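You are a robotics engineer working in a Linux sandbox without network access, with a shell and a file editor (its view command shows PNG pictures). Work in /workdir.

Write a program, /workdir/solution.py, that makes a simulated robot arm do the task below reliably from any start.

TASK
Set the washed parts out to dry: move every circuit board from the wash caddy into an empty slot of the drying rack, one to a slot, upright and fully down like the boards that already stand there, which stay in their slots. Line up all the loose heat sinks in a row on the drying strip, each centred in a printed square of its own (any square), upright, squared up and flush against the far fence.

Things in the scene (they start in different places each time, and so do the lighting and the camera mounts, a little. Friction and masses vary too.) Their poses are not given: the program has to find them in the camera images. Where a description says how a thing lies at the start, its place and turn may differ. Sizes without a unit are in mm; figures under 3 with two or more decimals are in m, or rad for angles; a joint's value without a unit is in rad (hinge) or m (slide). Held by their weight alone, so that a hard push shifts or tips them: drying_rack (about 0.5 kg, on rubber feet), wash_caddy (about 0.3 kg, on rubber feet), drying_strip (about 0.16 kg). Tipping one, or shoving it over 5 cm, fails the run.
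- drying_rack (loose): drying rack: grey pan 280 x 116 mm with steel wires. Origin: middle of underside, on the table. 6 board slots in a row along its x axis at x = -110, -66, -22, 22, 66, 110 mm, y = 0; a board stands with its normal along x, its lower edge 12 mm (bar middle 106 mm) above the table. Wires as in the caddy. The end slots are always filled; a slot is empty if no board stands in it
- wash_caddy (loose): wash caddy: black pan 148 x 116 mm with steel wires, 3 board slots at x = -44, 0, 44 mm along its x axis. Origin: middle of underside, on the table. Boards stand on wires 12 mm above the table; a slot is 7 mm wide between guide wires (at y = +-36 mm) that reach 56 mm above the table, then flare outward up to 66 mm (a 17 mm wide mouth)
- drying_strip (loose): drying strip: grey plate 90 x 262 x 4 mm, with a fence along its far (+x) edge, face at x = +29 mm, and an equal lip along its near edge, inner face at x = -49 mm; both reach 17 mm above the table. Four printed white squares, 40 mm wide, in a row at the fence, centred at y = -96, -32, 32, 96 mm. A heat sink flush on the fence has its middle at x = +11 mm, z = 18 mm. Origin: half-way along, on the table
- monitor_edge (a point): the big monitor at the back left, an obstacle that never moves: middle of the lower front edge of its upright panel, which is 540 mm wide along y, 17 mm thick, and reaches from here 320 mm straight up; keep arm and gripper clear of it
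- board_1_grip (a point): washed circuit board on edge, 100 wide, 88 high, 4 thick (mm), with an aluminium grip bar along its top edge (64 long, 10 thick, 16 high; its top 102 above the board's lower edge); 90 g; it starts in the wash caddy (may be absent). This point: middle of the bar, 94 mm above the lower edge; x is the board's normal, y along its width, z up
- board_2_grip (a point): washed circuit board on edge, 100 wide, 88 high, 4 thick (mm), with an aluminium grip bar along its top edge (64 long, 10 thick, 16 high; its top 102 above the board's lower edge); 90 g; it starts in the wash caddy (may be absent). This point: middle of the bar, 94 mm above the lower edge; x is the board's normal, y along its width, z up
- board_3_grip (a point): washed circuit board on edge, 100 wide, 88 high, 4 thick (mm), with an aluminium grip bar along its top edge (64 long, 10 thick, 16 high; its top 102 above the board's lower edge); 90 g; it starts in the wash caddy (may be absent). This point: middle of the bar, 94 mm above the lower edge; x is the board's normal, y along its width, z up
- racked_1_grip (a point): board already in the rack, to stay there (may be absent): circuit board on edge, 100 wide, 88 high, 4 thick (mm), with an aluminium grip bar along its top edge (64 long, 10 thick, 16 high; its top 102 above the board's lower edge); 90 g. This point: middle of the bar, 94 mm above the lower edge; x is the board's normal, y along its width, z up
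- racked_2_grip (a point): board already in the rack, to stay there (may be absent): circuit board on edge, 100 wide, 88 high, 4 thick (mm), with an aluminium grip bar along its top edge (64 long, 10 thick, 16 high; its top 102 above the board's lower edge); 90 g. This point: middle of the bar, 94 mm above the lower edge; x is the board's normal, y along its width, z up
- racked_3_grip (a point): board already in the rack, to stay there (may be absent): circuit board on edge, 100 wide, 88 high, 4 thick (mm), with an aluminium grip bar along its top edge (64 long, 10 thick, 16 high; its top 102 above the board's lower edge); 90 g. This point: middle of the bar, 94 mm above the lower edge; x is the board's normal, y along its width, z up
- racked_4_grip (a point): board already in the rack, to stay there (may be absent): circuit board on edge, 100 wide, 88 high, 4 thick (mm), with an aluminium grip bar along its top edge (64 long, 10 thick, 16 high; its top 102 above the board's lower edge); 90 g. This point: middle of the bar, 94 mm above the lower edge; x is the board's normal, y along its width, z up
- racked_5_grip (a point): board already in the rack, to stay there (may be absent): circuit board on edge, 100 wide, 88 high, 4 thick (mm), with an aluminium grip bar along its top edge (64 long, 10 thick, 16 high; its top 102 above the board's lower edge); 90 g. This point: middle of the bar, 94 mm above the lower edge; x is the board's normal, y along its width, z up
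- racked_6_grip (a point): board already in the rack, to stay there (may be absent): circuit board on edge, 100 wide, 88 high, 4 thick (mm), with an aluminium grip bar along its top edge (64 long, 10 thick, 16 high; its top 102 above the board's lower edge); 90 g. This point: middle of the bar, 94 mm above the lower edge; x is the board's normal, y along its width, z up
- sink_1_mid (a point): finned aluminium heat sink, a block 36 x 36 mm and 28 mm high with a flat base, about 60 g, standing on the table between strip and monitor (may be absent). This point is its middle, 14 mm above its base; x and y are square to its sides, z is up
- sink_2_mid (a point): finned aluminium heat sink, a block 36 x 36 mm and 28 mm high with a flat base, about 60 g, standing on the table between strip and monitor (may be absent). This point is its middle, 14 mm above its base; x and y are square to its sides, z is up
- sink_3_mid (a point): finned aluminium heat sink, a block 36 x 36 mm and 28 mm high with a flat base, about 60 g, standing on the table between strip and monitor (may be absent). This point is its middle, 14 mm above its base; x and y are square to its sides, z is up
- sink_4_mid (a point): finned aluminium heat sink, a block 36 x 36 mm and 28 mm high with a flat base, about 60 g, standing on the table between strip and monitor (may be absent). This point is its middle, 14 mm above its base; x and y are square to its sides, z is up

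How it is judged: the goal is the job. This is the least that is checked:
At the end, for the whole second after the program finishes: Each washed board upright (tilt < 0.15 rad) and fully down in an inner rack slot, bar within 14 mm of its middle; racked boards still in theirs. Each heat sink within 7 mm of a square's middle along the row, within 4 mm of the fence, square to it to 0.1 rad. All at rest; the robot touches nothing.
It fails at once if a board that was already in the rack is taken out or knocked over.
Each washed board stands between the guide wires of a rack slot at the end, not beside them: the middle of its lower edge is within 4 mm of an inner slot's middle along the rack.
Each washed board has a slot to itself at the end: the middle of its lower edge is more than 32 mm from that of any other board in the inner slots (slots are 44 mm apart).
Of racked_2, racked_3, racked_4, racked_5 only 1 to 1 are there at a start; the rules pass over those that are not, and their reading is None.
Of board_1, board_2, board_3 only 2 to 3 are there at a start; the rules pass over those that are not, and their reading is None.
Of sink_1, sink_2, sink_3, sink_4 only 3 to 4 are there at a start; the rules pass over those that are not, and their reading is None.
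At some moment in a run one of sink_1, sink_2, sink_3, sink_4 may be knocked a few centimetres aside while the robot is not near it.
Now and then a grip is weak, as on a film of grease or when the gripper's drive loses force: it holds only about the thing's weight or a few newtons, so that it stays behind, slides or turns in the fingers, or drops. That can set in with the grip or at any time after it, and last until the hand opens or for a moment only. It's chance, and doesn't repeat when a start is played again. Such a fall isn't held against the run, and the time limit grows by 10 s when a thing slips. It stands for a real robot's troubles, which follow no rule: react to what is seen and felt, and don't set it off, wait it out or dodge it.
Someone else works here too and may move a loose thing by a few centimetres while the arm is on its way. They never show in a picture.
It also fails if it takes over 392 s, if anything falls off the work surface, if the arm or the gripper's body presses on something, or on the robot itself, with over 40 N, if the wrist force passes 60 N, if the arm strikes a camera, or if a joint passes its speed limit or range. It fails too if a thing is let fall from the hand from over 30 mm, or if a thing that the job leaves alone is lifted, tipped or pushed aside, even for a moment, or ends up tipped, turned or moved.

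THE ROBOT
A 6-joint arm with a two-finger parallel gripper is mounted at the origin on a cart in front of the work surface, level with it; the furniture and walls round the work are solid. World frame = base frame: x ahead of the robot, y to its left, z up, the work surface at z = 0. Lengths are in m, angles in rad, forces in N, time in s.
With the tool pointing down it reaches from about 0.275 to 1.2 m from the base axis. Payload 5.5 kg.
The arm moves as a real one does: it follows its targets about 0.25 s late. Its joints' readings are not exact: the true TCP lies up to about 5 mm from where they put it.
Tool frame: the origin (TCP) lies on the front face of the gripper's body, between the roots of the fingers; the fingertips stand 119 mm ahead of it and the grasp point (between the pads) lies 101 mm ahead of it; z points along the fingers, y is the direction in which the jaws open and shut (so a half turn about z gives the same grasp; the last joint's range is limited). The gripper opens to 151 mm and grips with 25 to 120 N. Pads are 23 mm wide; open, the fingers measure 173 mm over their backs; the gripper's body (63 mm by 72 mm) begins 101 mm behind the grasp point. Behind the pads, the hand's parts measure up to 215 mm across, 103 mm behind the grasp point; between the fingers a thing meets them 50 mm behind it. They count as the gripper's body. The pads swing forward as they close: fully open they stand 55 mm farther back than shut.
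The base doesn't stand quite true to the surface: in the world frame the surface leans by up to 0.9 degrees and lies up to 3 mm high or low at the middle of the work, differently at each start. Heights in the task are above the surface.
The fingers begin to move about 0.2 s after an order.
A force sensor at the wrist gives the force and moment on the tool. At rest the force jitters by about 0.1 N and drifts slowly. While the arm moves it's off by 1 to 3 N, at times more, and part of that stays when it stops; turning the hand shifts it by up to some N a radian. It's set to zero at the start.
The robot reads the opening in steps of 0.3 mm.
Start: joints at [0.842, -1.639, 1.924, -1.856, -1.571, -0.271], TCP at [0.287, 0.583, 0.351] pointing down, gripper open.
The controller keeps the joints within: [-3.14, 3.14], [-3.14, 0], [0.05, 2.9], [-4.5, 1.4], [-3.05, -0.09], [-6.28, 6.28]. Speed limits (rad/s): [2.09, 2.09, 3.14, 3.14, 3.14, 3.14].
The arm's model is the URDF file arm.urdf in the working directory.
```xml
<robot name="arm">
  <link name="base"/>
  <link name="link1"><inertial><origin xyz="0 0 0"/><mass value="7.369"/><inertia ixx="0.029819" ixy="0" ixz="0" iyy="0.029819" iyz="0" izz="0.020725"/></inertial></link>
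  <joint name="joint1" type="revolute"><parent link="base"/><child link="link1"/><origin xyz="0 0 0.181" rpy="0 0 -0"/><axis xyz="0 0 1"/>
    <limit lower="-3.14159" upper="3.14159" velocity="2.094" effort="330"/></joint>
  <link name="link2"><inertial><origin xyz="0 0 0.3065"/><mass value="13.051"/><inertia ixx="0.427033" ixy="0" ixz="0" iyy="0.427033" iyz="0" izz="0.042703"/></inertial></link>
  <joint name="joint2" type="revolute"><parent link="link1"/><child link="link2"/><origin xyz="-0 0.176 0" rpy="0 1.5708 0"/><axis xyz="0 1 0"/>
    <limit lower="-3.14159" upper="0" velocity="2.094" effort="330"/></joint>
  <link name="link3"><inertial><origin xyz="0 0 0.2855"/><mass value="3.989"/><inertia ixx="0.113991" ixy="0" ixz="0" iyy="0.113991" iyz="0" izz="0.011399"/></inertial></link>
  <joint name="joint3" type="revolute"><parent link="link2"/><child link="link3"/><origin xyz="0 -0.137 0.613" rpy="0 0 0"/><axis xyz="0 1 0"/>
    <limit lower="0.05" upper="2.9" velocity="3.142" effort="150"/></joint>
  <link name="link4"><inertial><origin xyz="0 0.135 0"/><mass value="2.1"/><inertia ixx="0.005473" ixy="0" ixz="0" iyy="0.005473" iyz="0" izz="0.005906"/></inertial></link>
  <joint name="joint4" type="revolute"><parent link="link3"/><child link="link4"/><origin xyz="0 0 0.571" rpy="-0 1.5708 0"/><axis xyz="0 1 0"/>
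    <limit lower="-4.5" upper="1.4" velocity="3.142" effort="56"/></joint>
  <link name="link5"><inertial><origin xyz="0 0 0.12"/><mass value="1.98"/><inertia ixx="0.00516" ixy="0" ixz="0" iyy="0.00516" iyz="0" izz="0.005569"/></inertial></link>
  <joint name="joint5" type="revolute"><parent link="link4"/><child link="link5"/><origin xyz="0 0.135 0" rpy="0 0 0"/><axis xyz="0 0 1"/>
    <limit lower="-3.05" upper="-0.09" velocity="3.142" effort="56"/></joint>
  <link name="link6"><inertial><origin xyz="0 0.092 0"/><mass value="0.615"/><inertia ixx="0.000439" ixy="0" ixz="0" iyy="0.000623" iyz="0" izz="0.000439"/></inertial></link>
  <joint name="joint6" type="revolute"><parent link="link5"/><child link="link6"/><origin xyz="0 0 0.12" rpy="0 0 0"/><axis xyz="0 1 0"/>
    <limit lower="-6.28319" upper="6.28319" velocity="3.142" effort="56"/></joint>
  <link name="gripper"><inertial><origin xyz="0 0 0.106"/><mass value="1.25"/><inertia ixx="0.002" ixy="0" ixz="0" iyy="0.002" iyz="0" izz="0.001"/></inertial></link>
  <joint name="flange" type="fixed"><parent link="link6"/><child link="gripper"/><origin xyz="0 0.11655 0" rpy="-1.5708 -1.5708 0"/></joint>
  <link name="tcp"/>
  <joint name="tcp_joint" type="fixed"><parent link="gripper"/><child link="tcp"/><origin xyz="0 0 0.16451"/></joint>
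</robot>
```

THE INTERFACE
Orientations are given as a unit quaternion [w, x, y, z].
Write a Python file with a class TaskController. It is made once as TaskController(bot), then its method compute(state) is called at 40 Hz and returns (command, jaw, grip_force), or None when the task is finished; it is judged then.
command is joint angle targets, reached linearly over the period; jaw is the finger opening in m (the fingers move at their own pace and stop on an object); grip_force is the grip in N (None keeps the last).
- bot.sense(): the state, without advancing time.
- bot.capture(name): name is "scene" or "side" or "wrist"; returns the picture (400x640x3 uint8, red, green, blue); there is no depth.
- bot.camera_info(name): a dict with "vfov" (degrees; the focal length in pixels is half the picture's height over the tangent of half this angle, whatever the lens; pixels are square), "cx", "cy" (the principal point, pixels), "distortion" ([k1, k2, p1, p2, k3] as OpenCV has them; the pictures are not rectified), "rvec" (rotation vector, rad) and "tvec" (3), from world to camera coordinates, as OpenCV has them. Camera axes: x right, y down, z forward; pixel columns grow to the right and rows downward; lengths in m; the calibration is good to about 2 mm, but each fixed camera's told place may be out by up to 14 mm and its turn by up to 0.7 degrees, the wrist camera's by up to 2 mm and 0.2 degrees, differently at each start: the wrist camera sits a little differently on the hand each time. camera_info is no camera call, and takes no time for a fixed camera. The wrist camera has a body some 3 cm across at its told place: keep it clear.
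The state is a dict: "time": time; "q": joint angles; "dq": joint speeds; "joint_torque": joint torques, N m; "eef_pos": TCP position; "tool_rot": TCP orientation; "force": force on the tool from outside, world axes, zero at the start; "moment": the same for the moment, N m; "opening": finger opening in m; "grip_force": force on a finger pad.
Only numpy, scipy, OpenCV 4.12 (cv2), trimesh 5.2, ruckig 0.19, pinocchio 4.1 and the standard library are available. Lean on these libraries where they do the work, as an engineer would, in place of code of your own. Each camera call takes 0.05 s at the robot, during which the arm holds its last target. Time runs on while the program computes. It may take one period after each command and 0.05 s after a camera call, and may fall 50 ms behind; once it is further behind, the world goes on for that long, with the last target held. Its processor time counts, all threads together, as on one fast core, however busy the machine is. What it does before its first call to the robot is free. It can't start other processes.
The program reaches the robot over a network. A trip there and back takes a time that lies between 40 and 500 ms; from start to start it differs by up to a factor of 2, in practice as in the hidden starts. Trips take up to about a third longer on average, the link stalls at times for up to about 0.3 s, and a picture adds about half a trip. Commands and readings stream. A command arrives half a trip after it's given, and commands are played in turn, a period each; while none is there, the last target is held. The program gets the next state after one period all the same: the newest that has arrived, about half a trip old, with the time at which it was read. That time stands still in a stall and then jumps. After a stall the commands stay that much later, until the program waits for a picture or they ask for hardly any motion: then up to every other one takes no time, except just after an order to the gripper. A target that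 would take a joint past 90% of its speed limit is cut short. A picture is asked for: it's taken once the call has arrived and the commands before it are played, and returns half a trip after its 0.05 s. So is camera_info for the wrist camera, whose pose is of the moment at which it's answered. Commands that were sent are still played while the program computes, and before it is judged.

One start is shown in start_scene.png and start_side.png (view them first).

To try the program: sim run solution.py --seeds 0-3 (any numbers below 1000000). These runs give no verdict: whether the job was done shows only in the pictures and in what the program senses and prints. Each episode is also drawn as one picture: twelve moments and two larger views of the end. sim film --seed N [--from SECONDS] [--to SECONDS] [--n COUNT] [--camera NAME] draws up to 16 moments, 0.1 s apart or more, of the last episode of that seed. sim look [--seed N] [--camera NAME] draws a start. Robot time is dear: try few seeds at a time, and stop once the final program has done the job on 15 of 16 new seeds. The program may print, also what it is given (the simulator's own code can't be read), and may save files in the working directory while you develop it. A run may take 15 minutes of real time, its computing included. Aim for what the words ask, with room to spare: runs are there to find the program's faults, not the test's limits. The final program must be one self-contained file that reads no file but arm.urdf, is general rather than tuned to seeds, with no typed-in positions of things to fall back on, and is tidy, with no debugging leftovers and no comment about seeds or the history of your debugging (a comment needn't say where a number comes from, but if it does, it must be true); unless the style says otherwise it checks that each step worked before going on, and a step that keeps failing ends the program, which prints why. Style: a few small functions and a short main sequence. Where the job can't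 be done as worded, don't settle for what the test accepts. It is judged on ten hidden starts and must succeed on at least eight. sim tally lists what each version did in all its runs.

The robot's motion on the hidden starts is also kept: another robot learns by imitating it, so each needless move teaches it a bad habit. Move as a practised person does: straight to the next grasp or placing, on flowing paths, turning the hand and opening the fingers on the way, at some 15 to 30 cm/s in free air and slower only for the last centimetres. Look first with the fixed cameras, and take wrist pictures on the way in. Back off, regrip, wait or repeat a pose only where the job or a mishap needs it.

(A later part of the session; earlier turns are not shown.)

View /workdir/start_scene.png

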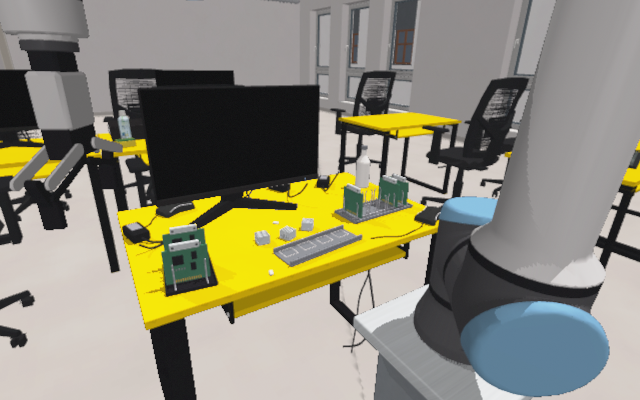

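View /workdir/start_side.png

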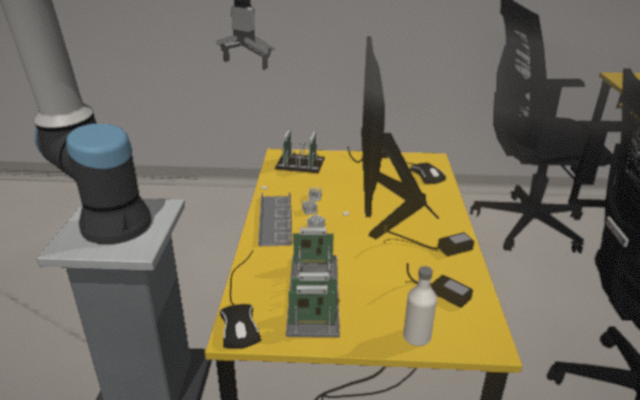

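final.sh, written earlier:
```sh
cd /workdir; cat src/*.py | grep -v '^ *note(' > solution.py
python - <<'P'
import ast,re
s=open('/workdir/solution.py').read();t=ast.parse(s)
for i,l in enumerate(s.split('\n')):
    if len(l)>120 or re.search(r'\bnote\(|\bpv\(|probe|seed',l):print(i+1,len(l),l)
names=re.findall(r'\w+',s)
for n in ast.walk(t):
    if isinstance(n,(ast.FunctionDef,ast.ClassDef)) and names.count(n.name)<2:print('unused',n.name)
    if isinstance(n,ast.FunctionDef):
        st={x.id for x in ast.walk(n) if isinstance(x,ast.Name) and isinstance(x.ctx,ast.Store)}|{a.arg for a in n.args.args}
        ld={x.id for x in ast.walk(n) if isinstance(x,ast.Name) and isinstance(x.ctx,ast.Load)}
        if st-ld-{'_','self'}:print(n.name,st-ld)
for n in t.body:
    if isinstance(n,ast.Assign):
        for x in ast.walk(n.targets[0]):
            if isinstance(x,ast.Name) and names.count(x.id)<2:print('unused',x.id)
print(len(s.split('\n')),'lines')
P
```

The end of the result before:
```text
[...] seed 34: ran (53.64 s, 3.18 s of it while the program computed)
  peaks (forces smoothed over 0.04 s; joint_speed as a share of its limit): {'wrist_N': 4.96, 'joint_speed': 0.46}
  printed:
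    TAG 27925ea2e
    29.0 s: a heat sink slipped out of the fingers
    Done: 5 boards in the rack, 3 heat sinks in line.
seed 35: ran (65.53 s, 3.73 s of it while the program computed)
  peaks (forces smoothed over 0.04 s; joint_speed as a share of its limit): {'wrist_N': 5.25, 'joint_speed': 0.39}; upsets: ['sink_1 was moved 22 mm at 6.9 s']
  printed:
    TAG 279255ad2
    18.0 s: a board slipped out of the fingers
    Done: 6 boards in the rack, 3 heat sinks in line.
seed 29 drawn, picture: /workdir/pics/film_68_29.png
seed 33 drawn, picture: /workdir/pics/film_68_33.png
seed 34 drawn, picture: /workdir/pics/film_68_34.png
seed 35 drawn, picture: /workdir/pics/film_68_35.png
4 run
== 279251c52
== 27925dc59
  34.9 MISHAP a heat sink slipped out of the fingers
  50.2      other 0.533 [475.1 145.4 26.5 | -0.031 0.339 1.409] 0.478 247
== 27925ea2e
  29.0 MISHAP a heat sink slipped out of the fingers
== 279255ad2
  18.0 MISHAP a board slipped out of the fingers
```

```bash
cd /workdir && sh dev/final.sh; wc solution.py; cat dev/ends.py; cat dev/drop.txt; sim tally | tail -20
```

```bash
cd /workdir && cat src/f_task.py
```

```text
unused TaskController
unused compute
1471 lines
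 1470  9600 75808 solution.py
import sys,re,cv2,numpy as np
txt=open('data/last.txt').read();ims=[]
for seed,f in re.findall(r'seed (\d+) drawn, picture: (\S+)',txt):
    im=cv2.imread(f)[675:];cv2.putText(im,seed,(5,60),0,1.2,(0,0,255),3);ims.append(im)
while len(ims)%2: ims.append(ims[0]*0)
cv2.imwrite('data/v.png',np.vstack([np.hstack(ims[i:i+2]) for i in range(0,len(ims),2)]))
None
versions 1-8: 27 runs
version 9, dev/devsol.py: 4 runs, on seeds 2-3,6-7; peak wrist force 54 N, highest fall 4 mm, largest shift of a thing to be left alone 0 mm
version 10, dev/devsol.py: 4 runs, on seeds 7-10; peak wrist force 6 N, highest fall 3 mm, largest shift of a thing to be left alone 0 mm
version 11, dev/devsol.py: 1 runs, on seeds 11; peak wrist force 8 N, highest fall 106 mm, largest shift of a thing to be left alone 0 mm
version 12, dev/devsol.py: 4 runs, on seeds 11-14; peak wrist force 32 N, highest fall 73 mm, largest shift of a thing to be left alone 6 mm
version 13, dev/devsol.py: 4 runs, on seeds 12-15; peak wrist force 83 N, highest fall 116 mm, largest shift of a thing to be left alone 18 mm
version 14, dev/devsol.py: 4 runs, on seeds 16-19; peak wrist force 62 N, highest fall 106 mm, largest shift of a thing to be left alone 5 mm
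version 15, dev/devsol.py: 4 runs, on seeds 19-22; peak wrist force 63 N, highest fall 18 mm, largest shift of a thing to be left alone 0 mm
version 16, dev/devsol.py: 4 runs, on seeds 21-24; peak wrist force 16 N, highest fall 3 mm, largest shift of a thing to be left alone 0 mm
version 17, dev/devsol.py: 4 runs, on seeds 25-28; peak wrist force 6 N, highest fall 40 mm, largest shift of a thing to be left alone 0 mm
version 18, dev/devsol.py: 2 runs, on seeds 29-30; peak wrist force 48 N, highest fall 48 mm, largest shift of a thing to be left alone 4 mm
version 19, dev/devsol.py: 2 runs, on seeds 31-32; peak wrist force 8 N, highest fall 17 mm, largest shift of a thing to be left alone 0 mm
version 20, dev/devsol.py: 4 runs, on seeds 29,33-35; peak wrist force 5 N, highest fall 2 mm, largest shift of a thing to be left alone 0 mm
The program as it stands hasn't run.
```

```text


# ---------------------------------------------------------------- steps

LOOK_HEIGHT = 0.135     # fingertips above the table for a picture of things that lie on it
MAX_MISHAPS, MAX_STEPS = 10, 50


def mind_load(arm, world):
    """Raise a mishap if the fingers have closed on nothing."""
    if arm.dropped():
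        world.lose(arm.kind is SINKS, arm.forward(arm.state["q"]) @ GRASP)
        arm.grip, arm.load, arm.way_out = None, [], [(raised(arm.tool, 0.02), BRISK)]
        raise Mishap(f"a {arm.kind.name} slipped out of the fingers")


def look_at(arm, world, goal, opening=None):
    """Go to a tool pose in one flowing move, minding the load, and take a picture."""
    yield from arm.move(route(arm, world, goal), arm.dropped, opening)
    mind_load(arm, world)
    view = yield from arm.look()
    mind_load(arm, world)
    return view


def pick(arm, world, kind, thing, grip):
    """Come down on a thing, close the fingers, and check that they hold it."""
    tool, arm.jaw = thing @ grip.tool, grip.opening
    legs = route(arm, world, raised(tool, 0.045)) + [(raised(tool, 0.012), BRISK), (tool, SLOW)]
    arrived = yield from arm.move(legs, arm.upset())
    holding = arrived and (yield from arm.close(grip.width, grip.force))
    note("grip", arrived, holding, grip.cost, arm.state["opening"], arm.state["force"], tool)
    arm.way_out = [(raised(arm.tool, 0.045), BRISK)]
    if not holding:
        yield from arm.open(grip.opening)
        raise Mishap(f"the fingers did not get a firm hold of a {kind.name}")
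    hold = inv(arm.tool) @ thing
    hold = pose(*hold[:3, 3]) @ pose(rz=round_off(hold)) @ pose(*-hold[:3, 3]) @ hold
    arm.kind, arm.grip, arm.load = kind, grip._replace(tool=inv(hold)), placed(kind.block, hold)
    arm.way_out.append((raised(tool, kind.lift), FAST))
    world.take(thing)


def round_off(hold):
    """The turn about the tool's axis by which closing pads square up a thing."""
    normal = hold[:3, np.abs(hold[1, :3]).argmax()]
    return np.arctan(normal[0] / normal[1])


def see_load(arm, view, others):
    """Where the load really is in the tool frame, and how far above its seat to let it go."""
    expected, usual = inv(GRASP) @ inv(arm.grip.tool), arm.grip.cost < 3
    shift, doubt = fit_held(view, placed(arm.kind.shape, expected), arm.tool @ GRASP, others,
                            0.002 if usual else 0.02)
    hold = GRASP @ shift @ expected
    arm.load = placed(arm.kind.block, hold)
    view.hand += blinds(placed(arm.load, arm.tool), 0.002)
    if arm.kind is BOARDS and usual:    # the pads centre a board, so the rest is the camera's error
        arm.mount = pose(y=-0.7 * shift[1, 3]) @ arm.mount
    return hold, doubt + (0.0015 if usual else 0.004)


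def put_down(arm, world, legs):
    """Follow the last legs of a placing, stopping at a touch or a slip; let go and prepare the way out."""
    arrived = yield from arm.move(legs, arm.upset())
    note("put", arrived, arm.state["force"], arm.state["opening"], arm.state["grip_force"])
    if not arrived:
        yield from arm.hold(0.3, arm.dropped)
    mind_load(arm, world)
    if not arrived and arm.state["eef_pos"][2] - legs[-1][0][2, 3] > 0.02:
        arm.way_out = [(raised(arm.tool, 0.05), BRISK)]
        raise Mishap(f"a {arm.kind.name} slipped or met something on its way down")
    yield from arm.open(arm.grip.opening)
    arm.way_out = [(raised(arm.tool, 0.04), BRISK)]


def set_aside(arm, world, goal):
    """Put the load down on the table."""
    kind, grip = arm.kind, arm.grip
    _, tool = best_twin(world, kind, grip, goal, world.obstacles(goal))
    yield from put_down(arm, world, route(arm, world, raised(tool, 0.045))
                        + [(raised(tool, 0.015), BRISK), (raised(tool, 0.006), SLOW)])
    (world.sinks if kind is SINKS else world.fallen).append(tool @ inv(grip.tool))


def free_slot(world):
    """The empty slot farthest from the caddy."""
    rack = world.rack
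    empty = [rack.slot(i) for i in range(1, 5) if i not in rack.boards]
    if not empty:
        raise Failure("no slot of the rack is empty")
    return max(empty, key=lambda T: apart(T, world.caddy.pose))


def fetch_board(arm, world):
    """Take a board out of the caddy, the middle one first."""
    caddy = world.caddy
    slot = caddy.slot(min(caddy.boards, key=lambda i: (i != 1, apart(caddy.slot(i), arm.tool))))
    tool = min((slot @ twin @ BOARDS.grips[0].tool for twin in BOARDS.twins), key=lambda T: hand_state(T)[5])
    view = yield from look_at(arm, world, raised(tool, 0.065), BOARDS.grips[0].opening)
    world.see_holder(view, caddy)
    if world.board_count is None:
        world.board_count = len(world.rack.boards) + 2      # the caddy holds at least two
    world.board_count -= min(world.boards_missing(), 0)
    if not caddy.boards:
        return
    i = min(caddy.boards, key=lambda i: apart(caddy.slot(i), arm.tool))
    if i not in caddy.sure or apart(caddy.slot(i), arm.tool) > 0.06:
        if apart(caddy.slot(i), arm.tool) < 0.015:
            del caddy.boards[i]
        raise Mishap("a board in the caddy was not seen clearly")
    x, y, _, _, _, turn = offset(caddy.slot(i), caddy.boards[i])    # the pads will right a leaning board
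    board = caddy.slot(i) @ pose(np.clip(x / 2, -0.0015, 0.0015), y, 0, rz=np.clip(turn / 2, -0.015, 0.015))
    caddy.boards[i] = board
    grip = choose_grip(world, BOARDS, board, board, free_slot(world), hand_state(arm.tool)[5])
    if not grip:
        raise Mishap("the hand has no room to take a board to the rack")
    yield from pick(arm, world, BOARDS, board, grip)


def rack_board(arm, world):
    """Stand the held board in an empty slot."""
    rack, slot, known = world.rack, free_slot(world), len(world.rack.boards)
    world.checked.discard("rack")
    _, tool = best_twin(world, BOARDS, arm.grip, slot, world.obstacles(slot))
    upright = tool[2, 2] < -0.98
    view = yield from look_at(arm, world, raised(tool, BOARDS.lift) if upright else overhead(world, slot, 0.22))
    hold, clearance = see_load(arm, view, rack.boxes())
    world.see_holder(view, rack, known)
    if len(rack.boards) < 3:                # then one of them is behind the held board
        hidden = rack.nearest(arm.tool @ pose(y=0.008))
        rack.boards[hidden] = rack.slot(hidden)
    slot = free_slot(world)
    cost, tool = best_twin(world, BOARDS, arm.grip, slot, world.obstacles(slot), hold)
    if cost == np.inf:
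        raise Mishap("the hand has no room to stand the board in the rack")
    legs = [(raised(tool, 0.114), BRISK)] if upright else route(arm, world, raised(tool, BOARDS.lift))
    tool = raised(tool, clearance)
    yield from put_down(arm, world, legs + [(raised(tool, 0.065), BRISK), (raised(tool, 0.012), GENTLE), (tool, SLOW)])
    rack.boards[rack.nearest(slot)] = world.lost_at = slot


def check_rack(arm, world):
    """On leaving the rack for the heat sinks, see that every board stands in its slot."""
    place = pose(*0.85 * world.rack.pose[:3, 3] + 0.15 * world.strip.pose[:3, 3])
    view = yield from look_at(arm, world, overhead(world, place, 0.2), SINKS.grips[0].opening)
    world.see_holder(view, world.rack)
    world.see_surroundings(view)
    world.see_sinks(view, 0.2)
    world.checked.add("rack")


def hunt_board(arm, world):
    """Look for a lost board: where it slipped, then all along its way."""
    for place in (world.lost_at, world.strip.pose @ pose(0.08), world.caddy.pose, world.rack.pose):
        view = yield from look_at(arm, world, overhead(world, pose(0.02) @ place, 0.24))
        world.see_surroundings(view)
        for holder in (world.caddy, world.rack):
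            if view.contains(view.project(corners(placed(holder.shape, holder.pose)))).all():
                world.see_holder(view, holder)
        world.see_fallen(view)
        if world.boards_missing() <= 0:
            return
    world.checked.add("lost board")
    raise Mishap("a lost board was not found")


def fetch_fallen_board(arm, world):
    """Take up a fallen board; if it cannot go straight to the rack, lay it down the right way first."""
    middle = world.fallen[0] @ pose(z=-0.045)
    view = yield from look_at(arm, world, overhead(world, pose(0.02) @ middle, 0.19), 0.076)
    world.see_surroundings(view)
    world.see_fallen(view)
    if not world.fallen:
        raise Mishap("the fallen board is not where it was")
    world.see_sinks(view, 0.1)
    world.see_clutter(view)
    board = world.fallen[0]
    grip, rest = choose_grip(world, BOARDS, board, board, free_slot(world)), None
    if not grip:
        grip, rest = choose_rest(world, BOARDS, board, free_slot(world), view)
    if not grip:
        world.checked.add("fallen")
        raise Mishap("the fingers have no room round the fallen board")
    yield from pick(arm, world, BOARDS, board, grip)
    if rest is not None:
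        yield from set_aside(arm, world, rest)


def free_square(world, sink=None):
    """The first square of the row that has room for a heat sink, or None."""
    others = placed(SINK_BLOCK, *(T for T in world.sinks if T is not sink)) + placed(BOARD, *world.fallen)
    squares = [world.strip.pose @ T for T in SQUARES]
    room = [box(HIDDEN, (-22, 18), (-40, 40), (-14, 14))]
    return next((T for T in squares if not others or gap(placed(room, T), others) > 0), None)


def choose_sink(world, sinks, hand):
    """The next of these heat sinks that can go straight to a square, and the grip for it."""
    for sink in sorted(sinks, key=lambda T: (not world.on_strip(T), T[1, 3])):
        square = free_square(world, sink)
        grip = square is not None and choose_grip(world, SINKS, sink, sink, square, hand_state(hand)[5])
        if grip:
            return sink, grip
    return None, None


def fetch_sink(arm, world):
    """Take up a heat sink that is out of line; if it has fallen over, stand it up first."""
    loose = [T for T in world.sinks if not world.lined_up(T)]
    sink, grip = choose_sink(world, loose, arm.tool)
    sink, turn = (sink, hand_state(sink @ grip.tool)[5]) if grip else (loose[0], np.pi)
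    view = yield from look_at(arm, world, overhead(world, sink, LOOK_HEIGHT, turn), SINKS.grips[0].opening)
    world.see_surroundings(view)
    seen = [T for T in world.see_sinks(view, 0.08) if apart(T, arm.tool) < 0.07]
    near = [T for T in seen if not world.lined_up(T)]
    if not seen:
        raise Mishap("a heat sink is not where it was")
    if not near:
        return
    world.see_clutter(view)
    near.sort(key=lambda T: apart(T, arm.tool))
    (sink, grip), rest = choose_sink(world, near[:1], arm.tool), None
    if not grip:
        sink, square = near[0], free_square(world, near[0])
        if square is not None or world.on_strip(sink):
            grip, rest = choose_rest(world, SINKS, sink, square, view)
    if not grip:
        world.sinks.sort(key=lambda T: T is sink)
        raise Mishap("there is no room to take a heat sink to a square")
    yield from pick(arm, world, SINKS, sink, grip)
    if rest is not None:
        yield from set_aside(arm, world, rest)


def line_up_sink(arm, world):
    """Set the held heat sink down in a free square, against the fence."""
    square = free_square(world)
    if square is not None:
        _, tool = best_twin(world, SINKS, arm.grip, square, world.obstacles(square))
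        view = yield from look_at(arm, world, before_fence(arm, world, square, tool))
        hold, up = see_load(arm, view, world.strip.boxes())
        world.see_strip(view, 0)
        square = free_square(world)
    if square is None:
        yield from set_aside(arm, world, world.taken_from)
        return
    cost, tool = best_twin(world, SINKS, arm.grip, square, world.obstacles(square), hold)
    if cost == np.inf:      # it has turned too far in the fingers: let it settle short of the fence
        tool = pose(*(square @ pose(-0.018))[:3, 3] - (arm.tool @ hold)[:3, 3]) @ arm.tool
        tool = raised(tool, square[2, 3] - 0.014 - lowest(placed(arm.load + fingers(0.036), tool)))
    legs = [(shifted(tool, square, x, z), speed) for x, z, speed in
            ((-0.007, 0.043, BRISK), (-0.008, up + 0.012, BRISK), (-0.004, up + 0.001, SLOW), (0, up, SLOW / 2))]
    yield from put_down(arm, world, legs)
    world.sinks.append(tool @ hold if cost < np.inf else square @ pose(-0.018))


def check_strip(arm, world):
    """Rise above the strip and see that the row is complete; if not, look over the table."""
    strip, world.sink_count = world.strip.pose, max(world.sink_count, len(world.sinks))
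    view = yield from look_at(arm, world, overhead(world, strip @ pose(0.025), 0.17, np.pi + heading(strip)))
    world.see_strip(view, np.inf)
    for y in (0.0, 0.17, -0.17):
        if len(world.sinks) < world.sink_count:
            view = yield from look_at(arm, world, overhead(world, strip @ pose(0.15, y), 0.2))
            world.see_sinks(view, 0)
    world.checked.add("strip")


def next_step(arm, world):
    """What to do next, given what is known; None when the job is done."""
    loose = any(not world.lined_up(T) for T in world.sinks)
    if arm.grip:
        return rack_board if arm.kind is BOARDS else line_up_sink
    if world.boards_missing() > 0 and "lost board" not in world.checked:
        return hunt_board
    if world.fallen and not (loose and "fallen" in world.checked):
        return fetch_fallen_board
    if world.caddy.boards:
        return fetch_board
    if "rack" not in world.checked:
        return check_rack
    if loose:
        return fetch_sink
    return None if "strip" in world.checked else check_strip


def job(arm):
    """The main sequence: survey the table, then take step after step until nothing is left to do."""
    world, mishaps = World(arm.look_from("scene"), arm.look_from("side")), 0
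    note("world", world.caddy.pose, world.rack.pose, list(world.rack.boards), world.strip.pose, world.monitor, *world.sinks)
    for count in itertools.count():
        step = next_step(arm, world)
        if step is None:
            break
        if count == MAX_STEPS:
            raise Failure(f"the work makes no headway; the next step would be {step.__name__}")
        note("STEP", step.__name__)
        try:
            yield from step(arm, world)
        except Mishap as mishap:
            mishaps += 1
            print(f"{arm.state['time']:.1f} s: {mishap}")
            note("MISHAP", mishap)
            if mishaps > MAX_MISHAPS:
                raise Failure(f"too many mishaps, the last being that {mishap}")
    if world.boards_missing() > 0 or len(world.sinks) < world.sink_count:
        raise Failure("a board or a heat sink has gone missing; all the others are in place")
    print(f"Done: {len(world.rack.boards)} boards in the rack, {len(world.sinks)} heat sinks in line.")


class TaskController:
    def __init__(self, bot):
        self.arm = Arm(bot)
        self.steps = job(self.arm)

    def compute(self, state):
        self.arm.state = state
        try:
            next(self.steps)
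        except StopIteration:
            return None
        except Failure as reason:
            print("Stopped:", reason)
            return None
        return self.arm.command, self.arm.jaw, self.arm.force
```

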